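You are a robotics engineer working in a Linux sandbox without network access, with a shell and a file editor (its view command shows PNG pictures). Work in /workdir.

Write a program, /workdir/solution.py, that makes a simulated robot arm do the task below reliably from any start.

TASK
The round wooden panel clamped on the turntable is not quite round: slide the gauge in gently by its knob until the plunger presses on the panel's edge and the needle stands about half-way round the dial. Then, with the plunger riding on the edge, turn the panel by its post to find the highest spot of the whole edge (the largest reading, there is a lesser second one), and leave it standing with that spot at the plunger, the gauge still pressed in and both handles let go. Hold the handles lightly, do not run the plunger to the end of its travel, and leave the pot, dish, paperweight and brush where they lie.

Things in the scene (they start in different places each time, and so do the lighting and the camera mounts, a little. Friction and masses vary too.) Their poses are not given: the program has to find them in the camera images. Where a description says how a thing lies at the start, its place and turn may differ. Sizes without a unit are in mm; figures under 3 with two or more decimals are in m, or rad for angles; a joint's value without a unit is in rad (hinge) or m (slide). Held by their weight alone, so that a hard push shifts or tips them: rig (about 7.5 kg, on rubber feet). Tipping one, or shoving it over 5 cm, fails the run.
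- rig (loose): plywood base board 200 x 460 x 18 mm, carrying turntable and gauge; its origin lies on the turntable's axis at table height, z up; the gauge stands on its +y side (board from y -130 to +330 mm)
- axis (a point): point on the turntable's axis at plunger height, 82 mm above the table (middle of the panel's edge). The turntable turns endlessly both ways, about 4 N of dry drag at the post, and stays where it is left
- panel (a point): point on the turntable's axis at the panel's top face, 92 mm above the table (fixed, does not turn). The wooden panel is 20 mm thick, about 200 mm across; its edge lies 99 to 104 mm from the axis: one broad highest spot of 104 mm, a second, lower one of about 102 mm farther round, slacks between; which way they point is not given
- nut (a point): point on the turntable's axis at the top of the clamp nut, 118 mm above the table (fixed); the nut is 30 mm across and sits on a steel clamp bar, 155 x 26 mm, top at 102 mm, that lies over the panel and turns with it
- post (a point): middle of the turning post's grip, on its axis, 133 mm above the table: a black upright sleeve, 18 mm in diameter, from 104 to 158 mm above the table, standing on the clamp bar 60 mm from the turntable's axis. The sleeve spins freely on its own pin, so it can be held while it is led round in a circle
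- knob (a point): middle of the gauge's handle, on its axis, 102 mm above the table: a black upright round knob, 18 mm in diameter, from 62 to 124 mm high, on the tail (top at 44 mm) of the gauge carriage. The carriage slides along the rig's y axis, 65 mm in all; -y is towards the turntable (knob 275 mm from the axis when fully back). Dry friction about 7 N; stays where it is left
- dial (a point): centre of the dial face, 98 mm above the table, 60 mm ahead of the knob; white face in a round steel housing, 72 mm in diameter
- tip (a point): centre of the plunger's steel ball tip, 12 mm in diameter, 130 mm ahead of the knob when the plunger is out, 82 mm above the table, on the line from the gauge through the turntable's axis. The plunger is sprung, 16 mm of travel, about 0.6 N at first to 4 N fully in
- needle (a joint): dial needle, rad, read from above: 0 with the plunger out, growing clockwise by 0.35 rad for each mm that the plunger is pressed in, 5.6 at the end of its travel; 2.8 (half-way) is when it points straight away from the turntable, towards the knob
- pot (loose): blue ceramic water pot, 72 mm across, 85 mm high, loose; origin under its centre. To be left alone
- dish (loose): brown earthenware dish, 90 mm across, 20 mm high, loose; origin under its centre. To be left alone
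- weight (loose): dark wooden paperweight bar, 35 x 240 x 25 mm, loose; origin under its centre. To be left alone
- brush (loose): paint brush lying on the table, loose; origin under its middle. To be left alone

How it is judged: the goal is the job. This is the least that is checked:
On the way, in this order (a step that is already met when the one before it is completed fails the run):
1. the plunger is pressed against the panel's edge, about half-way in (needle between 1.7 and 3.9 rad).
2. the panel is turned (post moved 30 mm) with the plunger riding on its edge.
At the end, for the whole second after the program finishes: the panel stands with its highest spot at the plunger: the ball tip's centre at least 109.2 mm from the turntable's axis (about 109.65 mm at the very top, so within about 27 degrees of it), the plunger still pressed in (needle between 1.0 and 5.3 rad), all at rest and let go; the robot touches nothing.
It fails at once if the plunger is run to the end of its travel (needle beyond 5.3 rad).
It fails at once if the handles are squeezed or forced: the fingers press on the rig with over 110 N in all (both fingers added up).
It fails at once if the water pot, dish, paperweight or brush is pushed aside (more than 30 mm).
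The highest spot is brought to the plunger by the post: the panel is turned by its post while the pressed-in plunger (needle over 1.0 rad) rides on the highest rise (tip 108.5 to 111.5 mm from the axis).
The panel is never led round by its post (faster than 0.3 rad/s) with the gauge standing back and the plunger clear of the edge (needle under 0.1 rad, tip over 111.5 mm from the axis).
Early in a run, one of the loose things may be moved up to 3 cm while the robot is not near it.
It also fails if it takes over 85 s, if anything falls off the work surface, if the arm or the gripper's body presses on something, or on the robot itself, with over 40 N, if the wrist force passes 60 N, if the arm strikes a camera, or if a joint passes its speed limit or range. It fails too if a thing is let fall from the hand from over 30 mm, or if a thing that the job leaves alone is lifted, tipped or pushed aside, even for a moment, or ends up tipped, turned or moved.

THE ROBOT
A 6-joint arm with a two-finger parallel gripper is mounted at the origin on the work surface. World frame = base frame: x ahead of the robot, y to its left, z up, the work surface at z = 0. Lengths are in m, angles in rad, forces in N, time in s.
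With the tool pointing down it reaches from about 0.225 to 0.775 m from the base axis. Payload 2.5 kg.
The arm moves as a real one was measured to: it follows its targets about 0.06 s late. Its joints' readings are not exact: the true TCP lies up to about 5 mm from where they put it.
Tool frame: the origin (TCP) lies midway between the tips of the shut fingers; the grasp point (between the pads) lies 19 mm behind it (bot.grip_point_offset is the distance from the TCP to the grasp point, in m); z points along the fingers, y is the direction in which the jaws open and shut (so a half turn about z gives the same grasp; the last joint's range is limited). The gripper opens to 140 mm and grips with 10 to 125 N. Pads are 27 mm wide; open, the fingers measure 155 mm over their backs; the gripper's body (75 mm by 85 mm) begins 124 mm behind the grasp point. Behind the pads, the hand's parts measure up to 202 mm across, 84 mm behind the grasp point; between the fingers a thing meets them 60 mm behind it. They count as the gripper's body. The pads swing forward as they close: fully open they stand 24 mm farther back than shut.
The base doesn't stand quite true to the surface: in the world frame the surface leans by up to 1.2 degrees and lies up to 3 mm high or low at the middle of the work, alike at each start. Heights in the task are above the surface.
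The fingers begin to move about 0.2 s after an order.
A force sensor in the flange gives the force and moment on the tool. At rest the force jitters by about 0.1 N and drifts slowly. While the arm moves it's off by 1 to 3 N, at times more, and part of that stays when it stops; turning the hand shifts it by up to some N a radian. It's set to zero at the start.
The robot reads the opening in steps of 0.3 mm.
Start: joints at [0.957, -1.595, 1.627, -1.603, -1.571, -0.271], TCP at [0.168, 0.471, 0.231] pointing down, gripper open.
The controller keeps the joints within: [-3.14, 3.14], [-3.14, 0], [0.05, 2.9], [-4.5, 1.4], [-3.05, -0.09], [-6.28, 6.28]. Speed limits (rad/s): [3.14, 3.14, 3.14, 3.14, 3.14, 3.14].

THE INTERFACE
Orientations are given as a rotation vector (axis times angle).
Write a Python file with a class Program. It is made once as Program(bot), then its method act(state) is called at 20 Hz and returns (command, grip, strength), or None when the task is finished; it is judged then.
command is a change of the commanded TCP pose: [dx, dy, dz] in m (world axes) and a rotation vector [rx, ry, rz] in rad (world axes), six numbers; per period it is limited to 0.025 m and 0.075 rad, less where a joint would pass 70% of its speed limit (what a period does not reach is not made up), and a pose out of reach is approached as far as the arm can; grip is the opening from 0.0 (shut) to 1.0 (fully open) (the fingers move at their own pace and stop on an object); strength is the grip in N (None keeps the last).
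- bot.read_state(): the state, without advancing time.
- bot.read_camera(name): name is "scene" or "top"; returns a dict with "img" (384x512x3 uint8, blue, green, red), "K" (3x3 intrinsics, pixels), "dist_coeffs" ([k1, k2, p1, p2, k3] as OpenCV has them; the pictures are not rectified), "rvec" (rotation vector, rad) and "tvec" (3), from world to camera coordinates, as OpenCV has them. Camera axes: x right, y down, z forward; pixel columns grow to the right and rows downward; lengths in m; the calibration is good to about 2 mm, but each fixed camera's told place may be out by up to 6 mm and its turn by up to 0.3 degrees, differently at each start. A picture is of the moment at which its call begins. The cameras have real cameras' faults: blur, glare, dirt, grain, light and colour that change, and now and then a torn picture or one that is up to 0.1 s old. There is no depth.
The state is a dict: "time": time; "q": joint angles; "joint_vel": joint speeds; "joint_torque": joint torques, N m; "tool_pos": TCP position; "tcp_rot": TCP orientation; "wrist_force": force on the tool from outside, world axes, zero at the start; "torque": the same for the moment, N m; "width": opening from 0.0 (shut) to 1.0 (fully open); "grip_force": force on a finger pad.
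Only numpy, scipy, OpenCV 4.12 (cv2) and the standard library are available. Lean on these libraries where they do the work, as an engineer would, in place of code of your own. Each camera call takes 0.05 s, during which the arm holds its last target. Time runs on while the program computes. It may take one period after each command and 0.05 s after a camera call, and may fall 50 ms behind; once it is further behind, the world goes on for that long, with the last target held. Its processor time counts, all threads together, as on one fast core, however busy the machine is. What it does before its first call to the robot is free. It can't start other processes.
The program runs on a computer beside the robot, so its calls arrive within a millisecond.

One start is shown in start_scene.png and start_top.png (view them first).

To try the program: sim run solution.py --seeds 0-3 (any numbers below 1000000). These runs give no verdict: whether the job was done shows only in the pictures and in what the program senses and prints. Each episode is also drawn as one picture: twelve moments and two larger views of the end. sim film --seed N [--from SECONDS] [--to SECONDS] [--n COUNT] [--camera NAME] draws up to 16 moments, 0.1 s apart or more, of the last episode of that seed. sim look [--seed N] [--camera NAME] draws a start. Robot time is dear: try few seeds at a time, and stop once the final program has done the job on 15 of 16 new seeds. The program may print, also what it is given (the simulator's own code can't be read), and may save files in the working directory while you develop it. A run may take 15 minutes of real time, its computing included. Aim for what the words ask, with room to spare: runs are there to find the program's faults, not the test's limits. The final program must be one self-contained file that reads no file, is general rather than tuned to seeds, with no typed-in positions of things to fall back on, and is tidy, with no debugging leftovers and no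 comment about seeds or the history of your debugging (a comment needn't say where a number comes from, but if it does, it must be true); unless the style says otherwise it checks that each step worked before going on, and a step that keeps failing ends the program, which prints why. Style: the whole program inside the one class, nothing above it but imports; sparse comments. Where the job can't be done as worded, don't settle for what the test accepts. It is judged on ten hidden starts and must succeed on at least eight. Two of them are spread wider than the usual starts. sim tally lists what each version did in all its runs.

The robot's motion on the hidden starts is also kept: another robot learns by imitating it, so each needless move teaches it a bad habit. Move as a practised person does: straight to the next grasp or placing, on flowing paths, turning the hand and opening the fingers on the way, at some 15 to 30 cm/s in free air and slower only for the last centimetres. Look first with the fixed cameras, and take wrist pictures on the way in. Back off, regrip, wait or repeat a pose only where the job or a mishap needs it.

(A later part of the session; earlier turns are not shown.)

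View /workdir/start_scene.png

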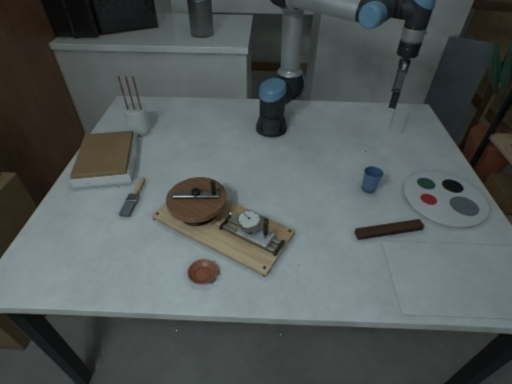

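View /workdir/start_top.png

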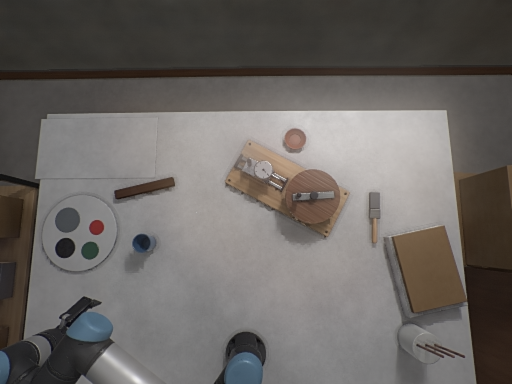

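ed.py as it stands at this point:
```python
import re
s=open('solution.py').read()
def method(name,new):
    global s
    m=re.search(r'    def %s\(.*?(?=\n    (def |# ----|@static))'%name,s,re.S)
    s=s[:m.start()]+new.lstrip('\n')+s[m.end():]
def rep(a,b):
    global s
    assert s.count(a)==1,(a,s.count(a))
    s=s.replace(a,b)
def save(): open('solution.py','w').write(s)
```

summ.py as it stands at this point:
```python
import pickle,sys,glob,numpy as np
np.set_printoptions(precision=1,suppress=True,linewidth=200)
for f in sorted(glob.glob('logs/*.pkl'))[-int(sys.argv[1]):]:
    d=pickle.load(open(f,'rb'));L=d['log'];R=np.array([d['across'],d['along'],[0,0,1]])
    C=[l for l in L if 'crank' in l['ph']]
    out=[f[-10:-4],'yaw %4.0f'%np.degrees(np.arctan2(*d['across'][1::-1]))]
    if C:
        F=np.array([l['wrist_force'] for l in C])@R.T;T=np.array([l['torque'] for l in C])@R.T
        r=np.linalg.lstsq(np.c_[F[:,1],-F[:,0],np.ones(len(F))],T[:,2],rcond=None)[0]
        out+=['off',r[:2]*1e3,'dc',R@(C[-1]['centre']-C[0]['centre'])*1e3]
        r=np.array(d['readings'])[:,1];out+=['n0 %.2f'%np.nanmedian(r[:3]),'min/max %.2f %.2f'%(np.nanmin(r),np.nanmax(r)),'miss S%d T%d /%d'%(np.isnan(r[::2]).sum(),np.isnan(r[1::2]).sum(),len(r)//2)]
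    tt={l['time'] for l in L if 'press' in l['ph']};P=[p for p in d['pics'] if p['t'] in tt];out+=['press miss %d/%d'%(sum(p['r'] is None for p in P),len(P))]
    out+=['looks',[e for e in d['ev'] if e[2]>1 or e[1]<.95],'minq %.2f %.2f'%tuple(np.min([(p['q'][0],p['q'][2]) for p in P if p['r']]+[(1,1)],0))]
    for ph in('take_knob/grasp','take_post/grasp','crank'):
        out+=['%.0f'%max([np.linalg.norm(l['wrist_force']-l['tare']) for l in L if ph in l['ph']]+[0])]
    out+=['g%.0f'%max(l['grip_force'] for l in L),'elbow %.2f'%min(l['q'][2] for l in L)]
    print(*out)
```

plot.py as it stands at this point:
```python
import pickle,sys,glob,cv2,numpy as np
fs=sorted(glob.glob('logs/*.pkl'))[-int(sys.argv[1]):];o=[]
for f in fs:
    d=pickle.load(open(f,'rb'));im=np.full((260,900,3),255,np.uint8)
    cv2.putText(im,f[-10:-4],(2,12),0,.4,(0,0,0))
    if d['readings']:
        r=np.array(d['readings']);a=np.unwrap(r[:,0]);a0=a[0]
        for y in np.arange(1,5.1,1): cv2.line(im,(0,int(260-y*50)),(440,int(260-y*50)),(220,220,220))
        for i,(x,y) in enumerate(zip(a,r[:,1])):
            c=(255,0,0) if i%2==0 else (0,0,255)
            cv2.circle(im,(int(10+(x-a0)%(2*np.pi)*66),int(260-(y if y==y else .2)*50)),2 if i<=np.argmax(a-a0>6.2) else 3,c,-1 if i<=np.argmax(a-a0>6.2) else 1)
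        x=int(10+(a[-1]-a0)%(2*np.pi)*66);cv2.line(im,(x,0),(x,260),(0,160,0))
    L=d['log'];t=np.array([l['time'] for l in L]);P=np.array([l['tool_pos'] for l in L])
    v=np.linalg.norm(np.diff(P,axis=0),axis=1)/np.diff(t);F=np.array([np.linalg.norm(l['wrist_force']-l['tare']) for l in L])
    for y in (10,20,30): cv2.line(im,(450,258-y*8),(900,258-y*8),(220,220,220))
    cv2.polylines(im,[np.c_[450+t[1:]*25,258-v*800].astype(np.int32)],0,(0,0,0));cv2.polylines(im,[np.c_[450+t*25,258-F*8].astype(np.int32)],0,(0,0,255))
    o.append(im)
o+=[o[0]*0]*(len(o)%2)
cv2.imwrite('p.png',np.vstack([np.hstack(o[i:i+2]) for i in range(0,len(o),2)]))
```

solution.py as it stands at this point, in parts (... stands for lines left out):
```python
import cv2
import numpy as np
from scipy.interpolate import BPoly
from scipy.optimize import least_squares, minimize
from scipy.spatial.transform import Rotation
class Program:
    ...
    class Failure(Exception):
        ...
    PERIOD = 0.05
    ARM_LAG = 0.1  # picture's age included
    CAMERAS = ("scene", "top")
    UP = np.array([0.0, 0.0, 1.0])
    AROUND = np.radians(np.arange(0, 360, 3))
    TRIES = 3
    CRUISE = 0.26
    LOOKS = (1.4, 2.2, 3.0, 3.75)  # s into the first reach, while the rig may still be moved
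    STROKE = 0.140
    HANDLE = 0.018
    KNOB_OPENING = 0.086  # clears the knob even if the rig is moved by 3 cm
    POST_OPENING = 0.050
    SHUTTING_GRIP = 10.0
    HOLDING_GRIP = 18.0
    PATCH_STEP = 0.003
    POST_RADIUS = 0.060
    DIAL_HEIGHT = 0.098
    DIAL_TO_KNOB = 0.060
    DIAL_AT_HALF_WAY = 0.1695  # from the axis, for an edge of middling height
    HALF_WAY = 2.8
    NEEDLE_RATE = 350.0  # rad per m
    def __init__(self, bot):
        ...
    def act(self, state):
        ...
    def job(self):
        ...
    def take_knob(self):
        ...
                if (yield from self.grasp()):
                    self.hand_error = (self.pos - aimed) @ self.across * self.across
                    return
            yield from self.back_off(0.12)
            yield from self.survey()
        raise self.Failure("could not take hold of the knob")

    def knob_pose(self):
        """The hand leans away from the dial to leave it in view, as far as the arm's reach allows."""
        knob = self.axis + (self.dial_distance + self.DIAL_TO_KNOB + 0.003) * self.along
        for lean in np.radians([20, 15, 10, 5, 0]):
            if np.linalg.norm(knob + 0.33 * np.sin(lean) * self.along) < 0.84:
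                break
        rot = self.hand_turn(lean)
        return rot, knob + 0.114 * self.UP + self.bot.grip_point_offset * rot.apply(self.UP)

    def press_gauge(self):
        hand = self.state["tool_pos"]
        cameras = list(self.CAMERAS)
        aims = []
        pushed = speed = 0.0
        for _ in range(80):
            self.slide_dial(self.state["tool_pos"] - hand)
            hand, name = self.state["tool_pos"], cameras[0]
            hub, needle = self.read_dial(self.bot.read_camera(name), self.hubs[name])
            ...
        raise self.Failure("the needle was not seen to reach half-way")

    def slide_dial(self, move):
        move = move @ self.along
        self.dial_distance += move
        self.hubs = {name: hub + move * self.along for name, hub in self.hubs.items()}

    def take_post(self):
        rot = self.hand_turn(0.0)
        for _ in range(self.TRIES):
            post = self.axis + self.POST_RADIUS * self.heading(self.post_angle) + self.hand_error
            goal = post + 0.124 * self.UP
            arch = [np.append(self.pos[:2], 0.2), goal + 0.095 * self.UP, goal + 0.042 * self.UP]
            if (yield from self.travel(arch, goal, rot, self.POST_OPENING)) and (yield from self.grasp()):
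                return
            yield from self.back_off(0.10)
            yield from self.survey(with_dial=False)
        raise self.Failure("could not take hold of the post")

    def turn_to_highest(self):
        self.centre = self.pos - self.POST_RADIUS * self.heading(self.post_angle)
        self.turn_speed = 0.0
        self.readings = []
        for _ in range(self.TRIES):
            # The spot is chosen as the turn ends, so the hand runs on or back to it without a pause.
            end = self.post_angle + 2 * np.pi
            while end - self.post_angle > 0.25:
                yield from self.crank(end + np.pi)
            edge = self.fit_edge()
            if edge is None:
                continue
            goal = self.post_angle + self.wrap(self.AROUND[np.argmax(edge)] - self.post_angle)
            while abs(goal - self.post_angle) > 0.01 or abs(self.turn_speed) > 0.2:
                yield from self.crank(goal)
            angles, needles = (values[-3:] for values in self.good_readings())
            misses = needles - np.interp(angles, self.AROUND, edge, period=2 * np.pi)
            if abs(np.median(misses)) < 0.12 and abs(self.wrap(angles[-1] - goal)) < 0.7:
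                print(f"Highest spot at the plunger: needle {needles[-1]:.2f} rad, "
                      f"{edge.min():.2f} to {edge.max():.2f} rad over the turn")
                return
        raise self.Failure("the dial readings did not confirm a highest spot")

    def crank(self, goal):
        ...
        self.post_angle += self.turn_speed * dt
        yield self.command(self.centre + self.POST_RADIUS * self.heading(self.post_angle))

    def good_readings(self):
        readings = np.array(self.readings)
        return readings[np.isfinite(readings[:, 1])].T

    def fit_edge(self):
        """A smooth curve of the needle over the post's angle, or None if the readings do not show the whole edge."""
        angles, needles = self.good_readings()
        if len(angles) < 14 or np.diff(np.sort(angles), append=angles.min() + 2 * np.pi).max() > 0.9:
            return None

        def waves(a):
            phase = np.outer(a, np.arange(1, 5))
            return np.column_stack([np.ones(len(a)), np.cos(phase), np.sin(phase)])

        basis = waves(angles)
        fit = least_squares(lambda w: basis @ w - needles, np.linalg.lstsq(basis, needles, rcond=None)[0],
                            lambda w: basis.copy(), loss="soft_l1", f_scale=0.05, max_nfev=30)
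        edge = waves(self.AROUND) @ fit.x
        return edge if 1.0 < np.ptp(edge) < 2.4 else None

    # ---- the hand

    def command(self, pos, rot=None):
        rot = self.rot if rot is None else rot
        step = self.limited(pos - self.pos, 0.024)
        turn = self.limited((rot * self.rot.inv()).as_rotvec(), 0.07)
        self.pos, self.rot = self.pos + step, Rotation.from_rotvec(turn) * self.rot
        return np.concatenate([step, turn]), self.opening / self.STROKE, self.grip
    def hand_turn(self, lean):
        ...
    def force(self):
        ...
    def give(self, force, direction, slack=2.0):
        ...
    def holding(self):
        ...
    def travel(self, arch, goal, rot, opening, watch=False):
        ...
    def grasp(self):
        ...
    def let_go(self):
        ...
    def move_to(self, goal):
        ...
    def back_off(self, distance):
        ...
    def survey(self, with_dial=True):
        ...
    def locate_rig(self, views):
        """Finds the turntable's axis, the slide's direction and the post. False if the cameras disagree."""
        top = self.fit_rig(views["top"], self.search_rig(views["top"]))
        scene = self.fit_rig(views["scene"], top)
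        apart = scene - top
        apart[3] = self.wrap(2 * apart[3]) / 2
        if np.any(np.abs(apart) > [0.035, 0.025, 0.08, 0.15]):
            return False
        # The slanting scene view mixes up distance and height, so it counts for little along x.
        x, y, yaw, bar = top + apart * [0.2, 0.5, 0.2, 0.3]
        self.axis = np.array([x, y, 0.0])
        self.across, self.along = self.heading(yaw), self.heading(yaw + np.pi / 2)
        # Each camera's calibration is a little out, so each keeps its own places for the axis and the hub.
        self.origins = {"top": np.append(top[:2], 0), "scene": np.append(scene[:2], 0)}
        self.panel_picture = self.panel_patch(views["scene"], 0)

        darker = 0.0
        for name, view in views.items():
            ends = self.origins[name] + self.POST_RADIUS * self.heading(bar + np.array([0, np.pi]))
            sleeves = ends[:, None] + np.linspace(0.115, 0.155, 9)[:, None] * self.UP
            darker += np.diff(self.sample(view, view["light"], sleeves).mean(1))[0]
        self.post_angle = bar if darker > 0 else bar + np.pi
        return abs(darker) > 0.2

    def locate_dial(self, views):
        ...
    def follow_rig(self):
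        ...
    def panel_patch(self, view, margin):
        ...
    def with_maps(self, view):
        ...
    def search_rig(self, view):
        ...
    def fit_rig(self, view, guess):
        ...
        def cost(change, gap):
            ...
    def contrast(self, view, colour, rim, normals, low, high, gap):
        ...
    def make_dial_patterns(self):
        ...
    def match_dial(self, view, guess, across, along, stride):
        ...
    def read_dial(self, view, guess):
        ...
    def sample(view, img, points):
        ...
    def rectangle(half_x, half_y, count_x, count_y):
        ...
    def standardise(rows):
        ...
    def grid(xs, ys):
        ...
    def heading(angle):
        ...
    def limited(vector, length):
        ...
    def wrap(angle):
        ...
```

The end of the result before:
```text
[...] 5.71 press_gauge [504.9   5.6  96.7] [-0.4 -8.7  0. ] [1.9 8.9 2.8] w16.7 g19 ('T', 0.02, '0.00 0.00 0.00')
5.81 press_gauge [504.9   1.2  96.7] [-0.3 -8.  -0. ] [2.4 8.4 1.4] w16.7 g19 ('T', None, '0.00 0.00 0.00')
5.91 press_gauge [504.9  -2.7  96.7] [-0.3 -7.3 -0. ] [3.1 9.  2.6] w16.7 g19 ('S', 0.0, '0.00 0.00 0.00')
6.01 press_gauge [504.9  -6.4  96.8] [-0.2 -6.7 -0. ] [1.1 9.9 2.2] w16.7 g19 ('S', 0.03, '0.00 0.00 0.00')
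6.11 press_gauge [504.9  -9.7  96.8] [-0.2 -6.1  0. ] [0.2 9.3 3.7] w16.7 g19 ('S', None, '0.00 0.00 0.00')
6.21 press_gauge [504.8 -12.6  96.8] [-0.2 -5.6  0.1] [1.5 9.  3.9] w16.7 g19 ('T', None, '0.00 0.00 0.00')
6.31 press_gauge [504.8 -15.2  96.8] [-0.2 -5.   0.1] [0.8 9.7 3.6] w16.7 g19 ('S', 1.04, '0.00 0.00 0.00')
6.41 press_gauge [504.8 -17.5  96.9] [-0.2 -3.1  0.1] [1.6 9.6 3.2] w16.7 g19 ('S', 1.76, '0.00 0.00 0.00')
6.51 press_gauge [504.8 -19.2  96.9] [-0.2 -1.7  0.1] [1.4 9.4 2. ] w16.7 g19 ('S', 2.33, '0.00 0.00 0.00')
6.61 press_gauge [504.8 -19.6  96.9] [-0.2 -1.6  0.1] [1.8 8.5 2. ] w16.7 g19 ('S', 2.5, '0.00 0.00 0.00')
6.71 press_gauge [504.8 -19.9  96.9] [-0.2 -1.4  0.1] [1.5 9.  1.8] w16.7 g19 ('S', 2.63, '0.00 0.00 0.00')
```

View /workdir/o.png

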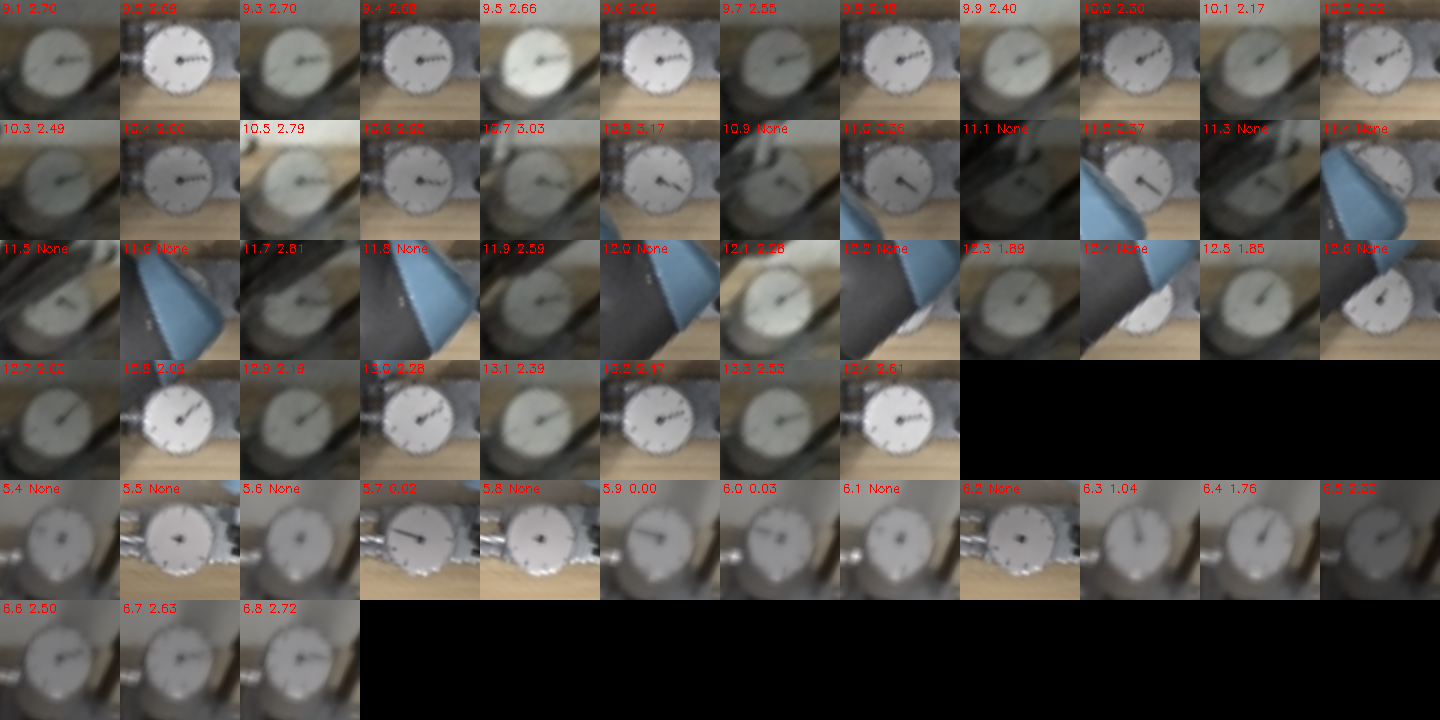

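```bash
cd /workdir; cat > t8.py <<'E'
import pickle,glob,numpy as np
from scipy.optimize import least_squares
np.set_printoptions(precision=0,suppress=True,linewidth=200)
A=np.radians(np.arange(0,360,1));wrap=lambda a:(a+np.pi)%(2*np.pi)-np.pi
def waves(a,K):
    ph=np.outer(a,np.arange(1,K+1));return np.column_stack([np.ones(len(a)),np.cos(ph),np.sin(ph)])
def fit(a,n,K,lam):
    k=np.r_[0,np.arange(1,K+1),np.arange(1,K+1)]
    B=np.vstack([waves(a,K),np.diag(lam*k**2)]);y=np.r_[n,0*k]
    w=least_squares(lambda w:B@w-y,np.linalg.lstsq(B,y,rcond=None)[0],lambda w:B.copy(),loss='soft_l1',f_scale=.05,max_nfev=30).x
    return A[np.argmax(waves(A,K)@w)]
R=[np.array(pickle.load(open(f,'rb'))['readings']) for f in sorted(glob.glob('logs/*'))]
for K,lam in((4,0),(4,.02),(4,.05),(3,.02),(6,.02)):
  for gap in(0,.9,1.3,1.7):
    E=[]
    for r in R:
        ok=np.isfinite(r[:,1]);ref=fit(*r[ok].T,7,.004);r=r[:45];r=r[np.isfinite(r[:,1])]
        for c in (np.arange(0,6.28,.3) if gap else [0]):
            m=np.abs(wrap(r[:,0]-c))>=gap/2-.07;a=np.sort(r[m,0])
            if np.diff(a,append=a[0]+2*np.pi).max()>max(gap+.1,.9): continue
            E.append(np.degrees(wrap(fit(*r[m].T,K,lam)-ref)))
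    print(K,lam,gap,np.percentile(np.abs(E),[50,95,100]),round(np.mean(E),1))
E
python3 t8.py
```

```text
4 0 0 [ 4. 10. 10.] -5.7
4 0 0.9 [ 6. 11. 14.] -6.0
4 0 1.3 [ 6. 12. 19.] -5.4
4 0 1.7 [ 6. 13. 34.] -6.1
4 0.02 0 [ 4. 10. 10.] -5.7
4 0.02 0.9 [ 5. 11. 14.] -6.0
4 0.02 1.3 [ 6. 11. 19.] -5.4
4 0.02 1.7 [ 6. 13. 33.] -6.1
4 0.05 0 [4. 9. 9.] -5.2
4 0.05 0.9 [ 5. 10. 13.] -5.6
4 0.05 1.3 [ 5. 11. 17.] -5.0
4 0.05 1.7 [ 6. 12. 28.] -5.4
3 0.02 0 [1. 3. 3.] 0.8
3 0.02 0.9 [2. 5. 9.] 1.0
3 0.02 1.3 [ 2. 11. 15.] 0.9
3 0.02 1.7 [  3.  20. 172.] -5.8
6 0.02 0 [1. 1. 1.] 0.1
6 0.02 0.9 [ 1.  5. 10.] -0.0
6 0.02 1.3 [ 1. 11. 26.] -0.7
6 0.02 1.7 [ 1. 20. 37.] -1.3
```

```bash
cd /workdir; cat > e7.py <<'E'
from ed import *
method('fit_edge','''
    def fit_edge(self):
        """A smooth curve of the needle over the post's angle, or None if too little of the edge was read."""
        angles, needles = self.good_readings()
        if len(angles) < 14 or np.diff(np.sort(angles), append=angles.min() + 2 * np.pi).max() > 1.2:
            return None
        orders = np.arange(1, 7)

        def waves(at):
            phase = np.outer(at, orders)
            return np.column_stack([np.ones(len(at)), np.cos(phase), np.sin(phase)])

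        damping = 0.025 * np.r_[0, orders, orders] ** 2
        rows, values = np.vstack([waves(angles), np.diag(damping)]), np.r_[needles, 0 * damping]
        fit = least_squares(lambda w: rows @ w - values, np.linalg.lstsq(rows, values, rcond=None)[0],
                            lambda w: rows.copy(), loss="soft_l1", f_scale=0.05, max_nfev=30)
        edge = waves(self.AROUND) @ fit.x
        return edge if 1.0 < np.ptp(edge) < 2.4 else None
''')
rep("goal)) < 0.7:","goal)) < 0.9:")
method('knob_pose','''
    def knob_pose(self):
        """The hand leans back from the dial to leave it in view."""
        knob = self.axis + (self.dial_distance + self.DIAL_TO_KNOB + 0.003) * self.along
        return self.hand_pose(knob + 0.114 * self.UP, 0.35, 0.84)

    def post_pose(self):
        """The hand leans away from the dial as far as it would stand in the scene camera's way."""
        post = self.axis + self.POST_RADIUS * self.heading(self.post_angle) + self.hand_error
        sight = (self.scene_eye - self.hubs["scene"])[:2]
        in_the_way = -self.along[:2] @ sight / np.linalg.norm(sight)
        return self.hand_pose(post + 0.143 * self.UP, -np.clip(in_the_way - 0.3, 0.0, 0.33), 0.78)
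''')
method('take_post','''
    def take_post(self):
        for _ in range(self.TRIES):
            rot, goal = self.post_pose()
            arch = [np.append(self.pos[:2], 0.2), goal + 0.095 * self.UP, goal + 0.042 * self.UP]
            if (yield from self.travel(arch, goal, rot, self.POST_OPENING)) and (yield from self.grasp()):
                return
            yield from self.back_off(0.10)
            yield from self.survey(with_dial=False)
        raise self.Failure("could not take hold of the post")
''')
method('hand_turn','''
    def hand_pose(self, grip_point, lean, reach):
        """Turn and TCP for a grasp with the jaws across the slide, leaning along it while the wrist is in reach."""
        while abs(lean) > 0.05 and np.linalg.norm((grip_point + 0.33 * np.sin(lean) * self.along)[:2]) > reach:
            lean *= 0.8
        jaws = self.across * np.sign(self.across @ self.rot.apply([0, 1, 0]))
        fingers = -np.cos(lean) * self.UP - np.sin(lean) * self.along
        rot = Rotation.from_matrix(np.column_stack([np.cross(jaws, fingers), jaws, fingers]))
        return rot, grip_point + self.bot.grip_point_offset * fingers
''')
rep('''        self.panel_picture = self.panel_patch(views["scene"], 0)
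''','''        self.panel_picture, self.scene_eye = self.panel_patch(views["scene"], 0), views["scene"]["eye"]
''')
save()
E
python3 e7.py; rm logs/*; cat solution.py tail.txt > dev.py; sim run dev.py --seeds 14,9,16,17 | grep -v -e drawn -e printed; python3 summ.py 4; python3 plot.py 4
python3 - <<'E'
import pickle,glob,numpy as np
from scipy.spatial.transform import Rotation as R
for f in sorted(glob.glob('logs/*')):
    L=pickle.load(open(f,'rb'))['log'];l=min(L,key=lambda l:l['q'][2]);w=l['tool_pos']-.35*R.from_rotvec(l['tcp_rot']).apply([0,0,1]);print(l['q'].round(2),np.linalg.norm(w[:2]).round(3),w[2].round(3),l['ph'])
E
```

View /workdir/p.png

```bash
cd /workdir; cat solution.py
```

```text
seed 14: ran (17.82 s, 0.07 s of it while the program computed)
  peaks (forces smoothed over 0.04 s; joint_speed as a share of its limit): {'wrist_N': 13.65, 'joint_speed': 0.4}
    Highest spot at the plunger: needle 3.27 rad, 1.74 to 3.32 rad over the turn
    logs/r1799222951946464804.pkl hand_error [0. 0. 0.] dial 170.9
seed 9: ran (17.7 s, 0.1 s of it while the program computed)
  peaks (forces smoothed over 0.04 s; joint_speed as a share of its limit): {'wrist_N': 21.93, 'joint_speed': 0.49}
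    Highest spot at the plunger: needle 3.39 rad, 1.87 to 3.40 rad over the turn
    logs/r1799222951799142323.pkl hand_error [-4.1 -2.6 -0. ] dial 170.0
seed 16: ran (17.62 s, 0.12 s of it while the program computed)
  peaks (forces smoothed over 0.04 s; joint_speed as a share of its limit): {'wrist_N': 20.27, 'joint_speed': 0.25}
    Highest spot at the plunger: needle 3.34 rad, 1.79 to 3.36 rad over the turn
    logs/r1799222951984669889.pkl hand_error [ 3.3 -0.2  0. ] dial 171.2
seed 17: ran (18.74 s, 0.09 s of it while the program computed)
  peaks (forces smoothed over 0.04 s; joint_speed as a share of its limit): {'wrist_N': 20.09, 'joint_speed': 0.24}
    Highest spot at the plunger: needle 4.20 rad, 2.67 to 4.22 rad over the turn
    logs/r1799222952024888086.pkl hand_error [ 5.4 -1.9  0. ] dial 168.2
4 run
142323 yaw   32 off [ 3.1 70.8] dc [-1.1  0.   0.6] n0 2.75 min/max 1.90 3.39 miss S0 T1 /32 press miss 0/16 looks [(1.6, 1, 19, 228)] minq 0.00 0.00 24 13 14 g21 elbow 0.73
464804 yaw   38 off [ 0.4 82.6] dc [-3.4  1.9 -0.5] n0 2.67 min/max 1.64 3.38 miss S0 T2 /33 press miss 0/15 looks [(2.4, 1, 21, 218)] minq 0.00 0.00 2 3 15 g21 elbow 0.63
669889 yaw   -3 off [-0.  -1.1] dc [-0.6  0.2  0.8] n0 2.80 min/max 1.68 3.37 miss S2 T1 /34 press miss 0/15 looks [(1.6, 1, 18, 228)] minq 0.00 0.00 22 8 16 g21 elbow 1.44
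888086 yaw  -19 off [ 0.2 -1.6] dc [-0.6  0.1  0.6] n0 2.68 min/max 2.58 4.21 miss S0 T1 /33 press miss 0/18 looks [(3.9, 1, 16, 157)] minq 0.00 0.00 22 6 15 g20 elbow 1.35
[-0.44 -0.78  0.73 -1.29 -1.43 -2.6 ] 0.805 0.463 turn_to_highest/crank
[-0.26 -0.8   0.63 -1.14 -1.37 -2.52] 0.793 0.511 
[ 0.39 -1.33  1.44 -1.53 -1.87 -1.09] 0.605 0.523 take_knob/travel
[ 0.05 -1.22  1.35 -1.57 -1.89 -1.16] 0.65 0.502 take_knob/travel
```

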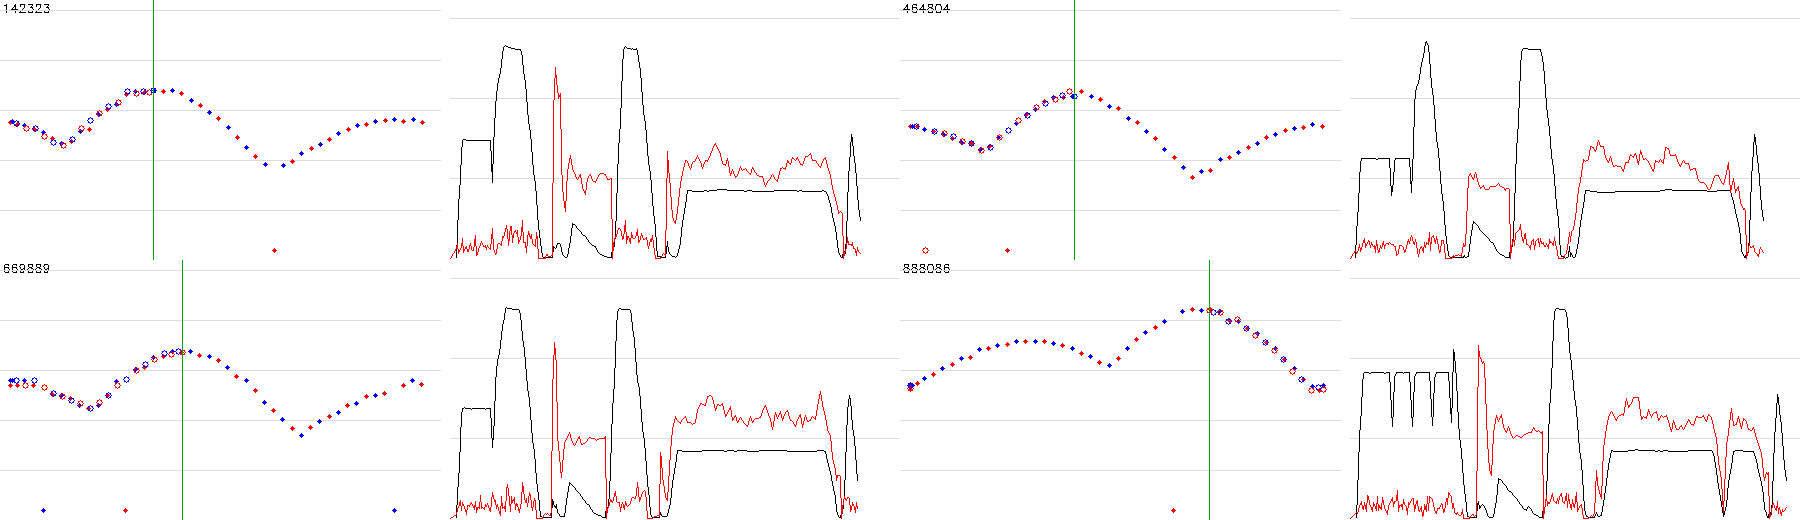

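```text
import cv2
import numpy as np
from scipy.interpolate import BPoly
from scipy.optimize import least_squares, minimize
from scipy.spatial.transform import Rotation


class Program:
    """Slides the gauge in, reads the dial over one turn of the panel and stops on the highest spot."""

    class Failure(Exception):
        pass

    PERIOD = 0.05
    ARM_LAG = 0.1  # picture's age included
    CAMERAS = ("scene", "top")
    UP = np.array([0.0, 0.0, 1.0])
    AROUND = np.radians(np.arange(0, 360, 3))
    TRIES = 3
    CRUISE = 0.26
    LOOKS = (1.4, 2.2, 3.0, 3.75)  # s into the first reach, while the rig may still be moved

    STROKE = 0.140
    HANDLE = 0.018
    KNOB_OPENING = 0.086  # clears the knob even if the rig is moved by 3 cm
    POST_OPENING = 0.050
    SHUTTING_GRIP = 10.0
    HOLDING_GRIP = 18.0

    PATCH_STEP = 0.003
    POST_RADIUS = 0.060
    DIAL_HEIGHT = 0.098
    DIAL_TO_KNOB = 0.060
    DIAL_AT_HALF_WAY = 0.1695  # from the axis, for an edge of middling height
    HALF_WAY = 2.8
    NEEDLE_RATE = 350.0  # rad per m

    def __init__(self, bot):
        cv2.setNumThreads(1)
        self.bot = bot
        self.make_dial_patterns()
        self.state = bot.read_state()
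        self.pos = np.array(self.state["tool_pos"])
        self.rot = Rotation.from_rotvec(self.state["tcp_rot"])
        self.opening, self.grip = self.STROKE, self.SHUTTING_GRIP
        self.tare = np.zeros(3)
        self.hand_error = np.zeros(3)
        self.script = self.job()

    def act(self, state):
        self.state = state
        try:
            return next(self.script, None)
        except self.Failure as why:
            print(f"Stopped: {why}")
            return None

    # ---- the job

    def job(self):
        yield from self.survey()
        try:
            yield from self.take_knob()
            yield from self.press_gauge()
            yield from self.let_go()
            yield from self.take_post()
            yield from self.turn_to_highest()
        except self.Failure:
            yield from self.back_off(0.06)
            raise
        yield from self.back_off(0.06)

    def take_knob(self):
        for attempt in range(self.TRIES):
            rot, goal = self.knob_pose()
            back = -rot.apply(self.UP)
            lead = np.clip(0.5 * np.linalg.norm(goal - self.pos), 0.05, 0.15)
            arch = [goal + lead * back, goal + 0.035 * back]
            if (yield from self.travel(arch, goal, rot, self.KNOB_OPENING, watch=attempt == 0)):
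                if self.follow_rig():
                    yield from self.move_to(self.knob_pose()[1])
                aimed = self.pos
                if (yield from self.grasp()):
                    self.hand_error = (self.pos - aimed) @ self.across * self.across
                    return
            yield from self.back_off(0.12)
            yield from self.survey()
        raise self.Failure("could not take hold of the knob")

    def knob_pose(self):
        """The hand leans back from the dial to leave it in view."""
        knob = self.axis + (self.dial_distance + self.DIAL_TO_KNOB + 0.003) * self.along
        return self.hand_pose(knob + 0.114 * self.UP, 0.35, 0.84)

    def post_pose(self):
        """The hand leans away from the dial as far as it would stand in the scene camera's way."""
        post = self.axis + self.POST_RADIUS * self.heading(self.post_angle) + self.hand_error
        sight = (self.scene_eye - self.hubs["scene"])[:2]
        in_the_way = -self.along[:2] @ sight / np.linalg.norm(sight)
        return self.hand_pose(post + 0.143 * self.UP, -np.clip(in_the_way - 0.3, 0.0, 0.33), 0.78)

    def press_gauge(self):
        hand = self.state["tool_pos"]
        cameras = list(self.CAMERAS)
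        aims = []
        pushed = speed = 0.0
        for _ in range(80):
            self.slide_dial(self.state["tool_pos"] - hand)
            hand, name = self.state["tool_pos"], cameras[0]
            hub, needle = self.read_dial(self.bot.read_camera(name), self.hubs[name])
            if hub is not None:
                self.slide_dial(hub - self.hubs[name])
            if np.isnan(needle):
                cameras.reverse()
            # The dial's place leads the way until the needle moves and gives a likely answer.
            reached = pushed - self.ARM_LAG * speed
            by_place = self.dial_distance - self.DIAL_AT_HALF_WAY
            by_needle = (self.HALF_WAY - needle) / self.NEEDLE_RATE
            if needle > 0.3 and abs(by_needle - by_place) < 0.006:
                aims.append(reached + by_needle)
            left = (np.median(aims[-3:]) if len(aims) > 1 else reached + by_place) - pushed
            if len(aims) > 2 and -0.001 < left < 0.0002:
                return
            force = self.force()
            if np.linalg.norm(force) > 30 or not self.holding():
                raise self.Failure("the gauge does not slide with the hand")
            speed = np.sign(left) * min(0.05, abs(speed) + 0.025, np.sqrt(0.07 * abs(left)), 5 * abs(left))
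            step = speed * 2 * self.PERIOD
            pushed += step
            aside = self.give(force, self.across) + self.give(force, self.UP)
            yield self.command(self.pos - step * self.along + aside)
        raise self.Failure("the needle was not seen to reach half-way")

    def slide_dial(self, move):
        move = move @ self.along
        self.dial_distance += move
        self.hubs = {name: hub + move * self.along for name, hub in self.hubs.items()}

    def take_post(self):
        for _ in range(self.TRIES):
            rot, goal = self.post_pose()
            arch = [np.append(self.pos[:2], 0.2), goal + 0.095 * self.UP, goal + 0.042 * self.UP]
            if (yield from self.travel(arch, goal, rot, self.POST_OPENING)) and (yield from self.grasp()):
                return
            yield from self.back_off(0.10)
            yield from self.survey(with_dial=False)
        raise self.Failure("could not take hold of the post")

    def turn_to_highest(self):
        self.centre = self.pos - self.POST_RADIUS * self.heading(self.post_angle)
        self.turn_speed = 0.0
        self.readings = []
        for _ in range(self.TRIES):
            # The spot is chosen as the turn ends, so the hand runs on or back to it without a pause.
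            end = self.post_angle + 2 * np.pi
            while end - self.post_angle > 0.25:
                yield from self.crank(end + np.pi)
            edge = self.fit_edge()
            if edge is None:
                continue
            goal = self.post_angle + self.wrap(self.AROUND[np.argmax(edge)] - self.post_angle)
            while abs(goal - self.post_angle) > 0.01 or abs(self.turn_speed) > 0.2:
                yield from self.crank(goal)
            angles, needles = (values[-3:] for values in self.good_readings())
            misses = needles - np.interp(angles, self.AROUND, edge, period=2 * np.pi)
            if abs(np.median(misses)) < 0.12 and abs(self.wrap(angles[-1] - goal)) < 0.9:
                print(f"Highest spot at the plunger: needle {needles[-1]:.2f} rad, "
                      f"{edge.min():.2f} to {edge.max():.2f} rad over the turn")
                return
        raise self.Failure("the dial readings did not confirm a highest spot")

    def crank(self, goal):
        """Reads the dial once and leads the post one step towards the goal angle."""
        name = self.CAMERAS[len(self.readings) % 2]
        _, needle = self.read_dial(self.bot.read_camera(name), self.hubs[name])
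        x, y, _ = self.state["tool_pos"] - self.centre
        self.readings.append((np.arctan2(y, x), needle))
        force = self.force()
        if np.linalg.norm(force) > 35 or not self.holding():
            raise self.Failure("the post does not follow the hand")
        self.centre += self.give(force, self.heading(self.post_angle)) + self.give(force, self.UP)
        dt, left = 2 * self.PERIOD, goal - self.post_angle
        wanted = np.sign(left) * min(1.4, np.sqrt(4.0 * abs(left)), 0.7 * abs(left) / dt)
        self.turn_speed += np.clip(wanted - self.turn_speed, -3.5 * dt, 3.5 * dt)
        self.post_angle += self.turn_speed * dt
        yield self.command(self.centre + self.POST_RADIUS * self.heading(self.post_angle))

    def good_readings(self):
        readings = np.array(self.readings)
        return readings[np.isfinite(readings[:, 1])].T

    def fit_edge(self):
        """A smooth curve of the needle over the post's angle, or None if too little of the edge was read."""
        angles, needles = self.good_readings()
        if len(angles) < 14 or np.diff(np.sort(angles), append=angles.min() + 2 * np.pi).max() > 1.2:
            return None
        orders = np.arange(1, 7)

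        def waves(at):
            phase = np.outer(at, orders)
            return np.column_stack([np.ones(len(at)), np.cos(phase), np.sin(phase)])

        damping = 0.025 * np.r_[0, orders, orders] ** 2
        rows, values = np.vstack([waves(angles), np.diag(damping)]), np.r_[needles, 0 * damping]
        fit = least_squares(lambda w: rows @ w - values, np.linalg.lstsq(rows, values, rcond=None)[0],
                            lambda w: rows.copy(), loss="soft_l1", f_scale=0.05, max_nfev=30)
        edge = waves(self.AROUND) @ fit.x
        return edge if 1.0 < np.ptp(edge) < 2.4 else None

    # ---- the hand

    def command(self, pos, rot=None):
        rot = self.rot if rot is None else rot
        step = self.limited(pos - self.pos, 0.024)
        turn = self.limited((rot * self.rot.inv()).as_rotvec(), 0.07)
        self.pos, self.rot = self.pos + step, Rotation.from_rotvec(turn) * self.rot
        return np.concatenate([step, turn]), self.opening / self.STROKE, self.grip

    def hand_pose(self, grip_point, lean, reach):
        """Turn and TCP for a grasp with the jaws across the slide, leaning along it while the wrist is in reach."""
        while abs(lean) > 0.05 and np.linalg.norm((grip_point + 0.33 * np.sin(lean) * self.along)[:2]) > reach:
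            lean *= 0.8
        jaws = self.across * np.sign(self.across @ self.rot.apply([0, 1, 0]))
        fingers = -np.cos(lean) * self.UP - np.sin(lean) * self.along
        rot = Rotation.from_matrix(np.column_stack([np.cross(jaws, fingers), jaws, fingers]))
        return rot, grip_point + self.bot.grip_point_offset * fingers

    def force(self):
        return self.state["wrist_force"] - self.tare

    def give(self, force, direction, slack=2.0):
        """A small step that yields to the force along one direction."""
        push = force @ direction
        return direction * np.clip(4e-5 * (push - np.clip(push, -slack, slack)), -0.001, 0.001)

    def holding(self):
        return abs(self.state["width"] * self.STROKE - self.HANDLE) < 0.005

    def travel(self, arch, goal, rot, opening, watch=False):
        """One flowing move: a Bezier arch, then straight to the goal. False if it met something.

        With watch, the path bends to follow the rig, and is paced to stay above it while it may be moved.
        """
        bezier = BPoly(np.array([self.pos, *arch])[:, None], [0, 1])
        curve = np.vstack([bezier(np.linspace(0, 1, 150)), goal])
        arc = np.r_[0, np.cumsum(np.linalg.norm(np.diff(curve, axis=0), axis=1))]
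        first, turn = self.rot, (rot * self.rot.inv()).as_rotvec()
        self.opening, self.tare = opening, self.state["wrist_force"]
        looks = [self.bot.read_state()["time"] + t for t in self.LOOKS if watch]
        pace = (arc[-1] - 0.05) / (self.LOOKS[-1] - 0.2) if watch else self.CRUISE
        planned, shift, drift = self.axis, np.zeros(3), np.zeros(3)
        left, speed = arc[-1], 0.0
        while left > 0:
            if looks and self.state["time"] >= looks[0]:
                looks = [] if self.follow_rig() else looks[1:]
            if np.linalg.norm(self.force()) > 20:
                return False
            if not looks:
                pace += 0.25 * self.PERIOD
            haste = np.clip(0.45 / left, 3.0, 7.0)
            drift += self.limited(haste * (self.axis - planned - shift) - drift, 0.04)
            shift += drift * self.PERIOD
            speed = min(pace, self.CRUISE, speed + 0.7 * self.PERIOD, np.sqrt(0.6 * left))
            left -= speed * self.PERIOD
            share = min((1 - left / arc[-1]) / 0.85, 1.0)
            pos = np.array([np.interp(arc[-1] - left, arc, c) for c in curve.T]) + shift
            yield self.command(pos, Rotation.from_rotvec(turn * share ** 2 * (3 - 2 * share)) * first)
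        return True

    def grasp(self):
        """Shuts the fingers, softly at the last, letting the hand centre itself on the handle."""
        self.grip, steady = self.SHUTTING_GRIP, 0
        for tick in range(60):
            self.opening = max(self.opening - (0.012 if self.opening > 0.044 else 0.004), 0.0)
            if tick < 5:
                self.tare = self.state["wrist_force"]
            force = self.force()
            settled = self.holding() and self.state["grip_force"] > 5 and abs(force @ self.across) < 4
            steady = steady + 1 if settled else 0
            if steady == 2:
                self.opening, self.grip = 0.0, self.HOLDING_GRIP
                return True
            width = self.state["width"] * self.STROKE
            if width < 0.010 or (width > 0.050 and self.state["grip_force"] > 5) or np.linalg.norm(force) > 40:
                break
            yield self.command(self.pos + self.give(force, self.across, 1.0) + self.give(force, self.UP))
        return False

    def let_go(self):
        self.opening = max(self.state["width"] * self.STROKE + 0.01, self.POST_OPENING)
        for _ in range(30):
            if self.state["width"] * self.STROKE > self.HANDLE + 0.008 and self.state["grip_force"] < 1:
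                return
            yield self.command(self.pos)
        raise self.Failure("the fingers do not open")

    def move_to(self, goal):
        yield from self.travel([(self.pos + goal) / 2], goal, self.rot, self.opening)

    def back_off(self, distance):
        yield from self.let_go()
        yield from self.move_to(self.pos - distance * self.rot.apply(self.UP))

    # ---- finding the rig

    def survey(self, with_dial=True):
        for _ in range(2 * self.TRIES):
            views = {name: self.with_maps(self.bot.read_camera(name)) for name in self.CAMERAS}
            if self.locate_rig(views) and (not with_dial or self.locate_dial(views)):
                return
            yield self.command(self.pos)
        raise self.Failure("the rig was not found in the pictures")

    def locate_rig(self, views):
        """Finds the turntable's axis, the slide's direction and the post. False if the cameras disagree."""
        top = self.fit_rig(views["top"], self.search_rig(views["top"]))
        scene = self.fit_rig(views["scene"], top)
        apart = scene - top
        apart[3] = self.wrap(2 * apart[3]) / 2
        if np.any(np.abs(apart) > [0.035, 0.025, 0.08, 0.15]):
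            return False
        # The slanting scene view mixes up distance and height, so it counts for little along x.
        x, y, yaw, bar = top + apart * [0.2, 0.5, 0.2, 0.3]
        self.axis = np.array([x, y, 0.0])
        self.across, self.along = self.heading(yaw), self.heading(yaw + np.pi / 2)
        # Each camera's calibration is a little out, so each keeps its own places for the axis and the hub.
        self.origins = {"top": np.append(top[:2], 0), "scene": np.append(scene[:2], 0)}
        self.panel_picture, self.scene_eye = self.panel_patch(views["scene"], 0), views["scene"]["eye"]

        darker = 0.0
        for name, view in views.items():
            ends = self.origins[name] + self.POST_RADIUS * self.heading(bar + np.array([0, np.pi]))
            sleeves = ends[:, None] + np.linspace(0.115, 0.155, 9)[:, None] * self.UP
            darker += np.diff(self.sample(view, view["light"], sleeves).mean(1))[0]
        self.post_angle = bar if darker > 0 else bar + np.pi
        return abs(darker) > 0.2

    def locate_dial(self, views):
        """Finds the dial on the slide, with its needle at zero."""
        at_rest = np.abs(self.wrap(self.AROUND)) < 0.2
        self.hubs = {}
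        for name, view in views.items():
            places, _, scores = self.match_dial(view, self.origins[name] + 0.2 * self.along, 8, 26, 2)
            scores = scores[:, :, at_rest].max(2)
            hub, _ = self.read_dial(view, places[np.unravel_index(np.argmax(scores), scores.shape)])
            if hub is not None:
                self.hubs[name] = hub
        distances = [(hub - self.origins[name]) @ self.along for name, hub in self.hubs.items()]
        if not distances or np.ptp(distances) > 0.008:
            return False
        self.dial_distance = np.mean(distances)
        for name in views:
            self.hubs.setdefault(name, self.origins[name] + self.dial_distance * self.along)
        return True

    def follow_rig(self):
        """Takes up a shift of the whole rig since it was last seen. True if there was one."""
        patch = self.panel_patch(self.with_maps(self.bot.read_camera("scene")), 15)
        match = cv2.matchTemplate(patch, self.panel_picture, cv2.TM_CCOEFF_NORMED)
        weights = np.maximum(match - match.max() + 0.03, 0)
        ticks = np.arange(-15, 16) * self.PATCH_STEP
        move = np.tensordot(weights / weights.sum(), self.grid(ticks, ticks), 2)
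        if match.max() < 0.85 or np.linalg.norm(move) < 0.004:
            return False
        self.axis = self.axis + move
        for name in self.CAMERAS:
            self.origins[name] = self.origins[name] + move
            self.hubs[name] = self.hubs[name] + move
        return True

    def panel_patch(self, view, margin):
        """The panel and its clamp bar in the scene picture, as if seen from above."""
        ticks = np.arange(-38 - margin, 39 + margin) * self.PATCH_STEP
        return self.sample(view, view["wood"], self.origins["scene"] + self.grid(ticks, ticks) + 0.095 * self.UP)

    def with_maps(self, view):
        img = cv2.GaussianBlur(view["img"].astype(np.float32), (0, 0), 0.7)
        log = np.log(img / np.median(img[130:300:4, 100:400:4], axis=(0, 1)) + 0.08)
        blue, green, red = cv2.split(log)
        eye = -cv2.Rodrigues(view["rvec"])[0].T @ view["tvec"]
        return dict(view, wood=red - blue, red=red - green, light=(blue + green + red) / 3, eye=eye)

    def search_rig(self, view):
        """Rough x, y and yaw from the wood-coloured board with the grey slide on it."""
        step, half = 0.008, 34
        area = self.grid(np.arange(0.0, 1.1, step), np.arange(-0.75, 0.75, step))
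        wood = np.clip(self.sample(view, cv2.blur(view["wood"], (3, 3)), area + 0.05 * self.UP), 0, 0.6)
        ticks = np.arange(-half, half + 1) * step
        local = self.grid(ticks, ticks)
        found = []
        for yaw in np.radians(np.arange(-180, 180, 5)):
            across, along = self.heading(yaw), self.heading(yaw + np.pi / 2)
            x, y = np.abs(local @ across), local @ along + 0.1
            board = (x < 0.1) & (y > -0.13) & (y < 0.33) & ~((x < 0.032) & (y > 0.115))
            match = cv2.matchTemplate(wood, board.astype(np.float32), cv2.TM_CCOEFF_NORMED)
            _, score, _, (j, i) = cv2.minMaxLoc(match)
            found.append((score, *(area[i + half, j + half] - 0.1 * along)[:2], yaw))
        return np.array(max(found)[1:])

    def fit_rig(self, view, guess):
        """x, y, yaw and clamp bar angle that lay the outlines on the picture's colour edges."""
        angles = np.radians(np.arange(0, 180, 4))
        lines = self.heading(angles)[:, None] * np.linspace(-0.075, 0.075, 31)[:, None] + [*guess[:2], 0.102]
        pose = np.append(guess[:3], angles[np.argmin(self.sample(view, view["wood"], lines).mean(1))])
        ring = self.heading(np.linspace(0, 2 * np.pi, 48, endpoint=False))
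        board, bar = self.rectangle(0.1, 0.23, 10, 24), self.rectangle(0.0775, 0.013, 20, 6)
        scale = np.array([1, 1, 5, 15])

        def cost(change, gap):
            x, y, yaw, bar_angle = pose + change * scale
            axis = np.array([x, y, 0])
            by_yaw, by_bar = (Rotation.from_rotvec(a * self.UP).as_matrix().T for a in (yaw, bar_angle))
            return (self.contrast(view, "wood", axis + bar[0] @ by_bar, bar[1] @ by_bar, 0.092, 0.102, gap)
                    - self.contrast(view, "red", axis + 0.1012 * ring, ring, 0.072, 0.092, gap)
                    - self.contrast(view, "wood", axis + (board[0] + [0, 0.1, 0]) @ by_yaw, board[1] @ by_yaw,
                                    0.003, 0.021, gap))

        for gap in (0.009, 0.004):
            options = dict(initial_simplex=gap * np.eye(5, 4, -1), xatol=gap / 15, fatol=1, maxfev=150)
            pose = pose + scale * minimize(cost, np.zeros(4), (gap,), "Nelder-Mead", options=options).x
        return pose

    def contrast(self, view, colour, rim, normals, low, high, gap):
        """Inside less outside, along the silhouette of an upright prism."""
        facing = np.sum((view["eye"] - rim) * normals, axis=1) > 0
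        rim = rim + np.where(facing, low, high)[:, None] * self.UP
        inner, outer = self.sample(view, view[colour], np.stack([rim - gap * normals, rim + gap * normals]))
        return np.mean(np.tanh((inner - outer) / 0.6))

    # ---- reading the dial

    def make_dial_patterns(self):
        """Hub and needle as seen through the cameras' blur, for every needle angle, at 1 mm a pixel."""
        ticks = np.arange(-24, 25)
        local = self.grid(ticks, ticks)
        self.face = np.linalg.norm(local, axis=2) < 24
        radius = np.linalg.norm(local[self.face], axis=1)
        out = self.heading(np.pi / 2 + self.HALF_WAY - self.AROUND) @ local[self.face].T
        needles = np.exp((np.maximum(out, 0) ** 2 - radius ** 2) / 12.0)
        hub = 2.0 * np.exp(-radius ** 2 / 24.0)
        self.patterns = self.standardise(np.maximum(needles, hub).astype(np.float32))
        self.off_hub = radius > 9
        self.needle_patterns = self.standardise(needles[:, self.off_hub])

    def match_dial(self, view, guess, across, along, stride):
        """Places around the guess (reach and stride in mm), the dark marks at each, and each pattern's fit."""
        local = 0.001 * self.grid(np.arange(-32 - across, 33 + across), np.arange(-32 - along, 33 + along))
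        area = guess + local @ np.array([self.across, self.along, self.UP])
        grey = self.sample(view, view["img"].astype(np.float32), area + self.DIAL_HEIGHT * self.UP).mean(2)
        grey = cv2.GaussianBlur(grey, (0, 0), 1.2)
        ground = cv2.morphologyEx(grey, cv2.MORPH_CLOSE, cv2.getStructuringElement(cv2.MORPH_ELLIPSE, (17, 17)))
        marks = (1 - (grey + 5) / (ground + 5))[8:-8, 8:-8]
        windows = np.lib.stride_tricks.sliding_window_view(marks, self.face.shape)[::stride, ::stride, self.face]
        scores = self.standardise(windows) @ self.patterns.T
        # A place where the face is not evenly light is not the dial, or the hand hides part of it.
        disc = self.face.astype(np.uint8)
        even = (cv2.erode(ground, disc) / (cv2.dilate(ground, disc) + 1))[32:-32:stride, 32:-32:stride]
        return area[32:-32:stride, 32:-32:stride], windows, scores * (even > 0.45)[:, :, None]

    def read_dial(self, view, guess):
        """The hub's place (None if hidden) and the needle's angle (nan if not clearly seen)."""
        places, marks, scores = self.match_dial(view, guess, 5, 7, 1)
        i, j, k = np.unravel_index(np.argmax(scores), scores.shape)
        if scores[i, j, k] < 0.75:
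            return None, np.nan
        off = self.wrap(self.AROUND - self.AROUND[k])
        weights = np.maximum(scores - scores[i, j, k] + 0.03, 0) * (np.abs(off) < 0.6)
        weights /= weights.sum()
        hub = np.tensordot(weights.sum(2), places, 2)
        # The needle is thinner than a pixel and can vanish along a pixel row, so it has a test of its own.
        if self.needle_patterns[k] @ self.standardise(marks[i, j, self.off_hub]) < 0.65:
            return hub, np.nan
        return hub, self.HALF_WAY + self.wrap(self.AROUND[k] + weights.sum((0, 1)) @ off - self.HALF_WAY)

    # ---- geometry

    @staticmethod
    def sample(view, img, points):
        """Values of a picture at a two-dimensional array of world points."""
        pixels = cv2.projectPoints(points.reshape(-1, 3), view["rvec"], view["tvec"], view["K"],
                                   view["dist_coeffs"])[0]
        pixels = pixels.reshape(*points.shape[:2], 2).astype(np.float32)
        return cv2.remap(img, pixels, None, cv2.INTER_LINEAR, borderMode=cv2.BORDER_REPLICATE)

    @staticmethod
    def rectangle(half_x, half_y, count_x, count_y):
        """Points along a rectangle's sides and their outward normals."""
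        xs, ys = half_x * np.linspace(-0.9, 0.9, count_x), half_y * np.linspace(-0.9, 0.9, count_y)
        sides = np.array([(x, s * half_y, 0, 0, s, 0) for s in (-1, 1) for x in xs]
                         + [(s * half_x, y, 0, s, 0, 0) for s in (-1, 1) for y in ys])
        return sides[:, :3], sides[:, 3:]

    @staticmethod
    def standardise(rows):
        rows = rows - rows.mean(-1, keepdims=True)
        return rows / (np.linalg.norm(rows, axis=-1, keepdims=True) + 1e-6)

    @staticmethod
    def grid(xs, ys):
        return np.stack(np.meshgrid(xs, ys, [0.0], indexing="ij"), -1)[:, :, 0]

    @staticmethod
    def heading(angle):
        return np.stack([np.cos(angle), np.sin(angle), np.zeros_like(angle)], -1)

    @staticmethod
    def limited(vector, length):
        return vector * length / max(np.linalg.norm(vector), length)

    @staticmethod
    def wrap(angle):
        return (angle + np.pi) % (2 * np.pi) - np.pi
```

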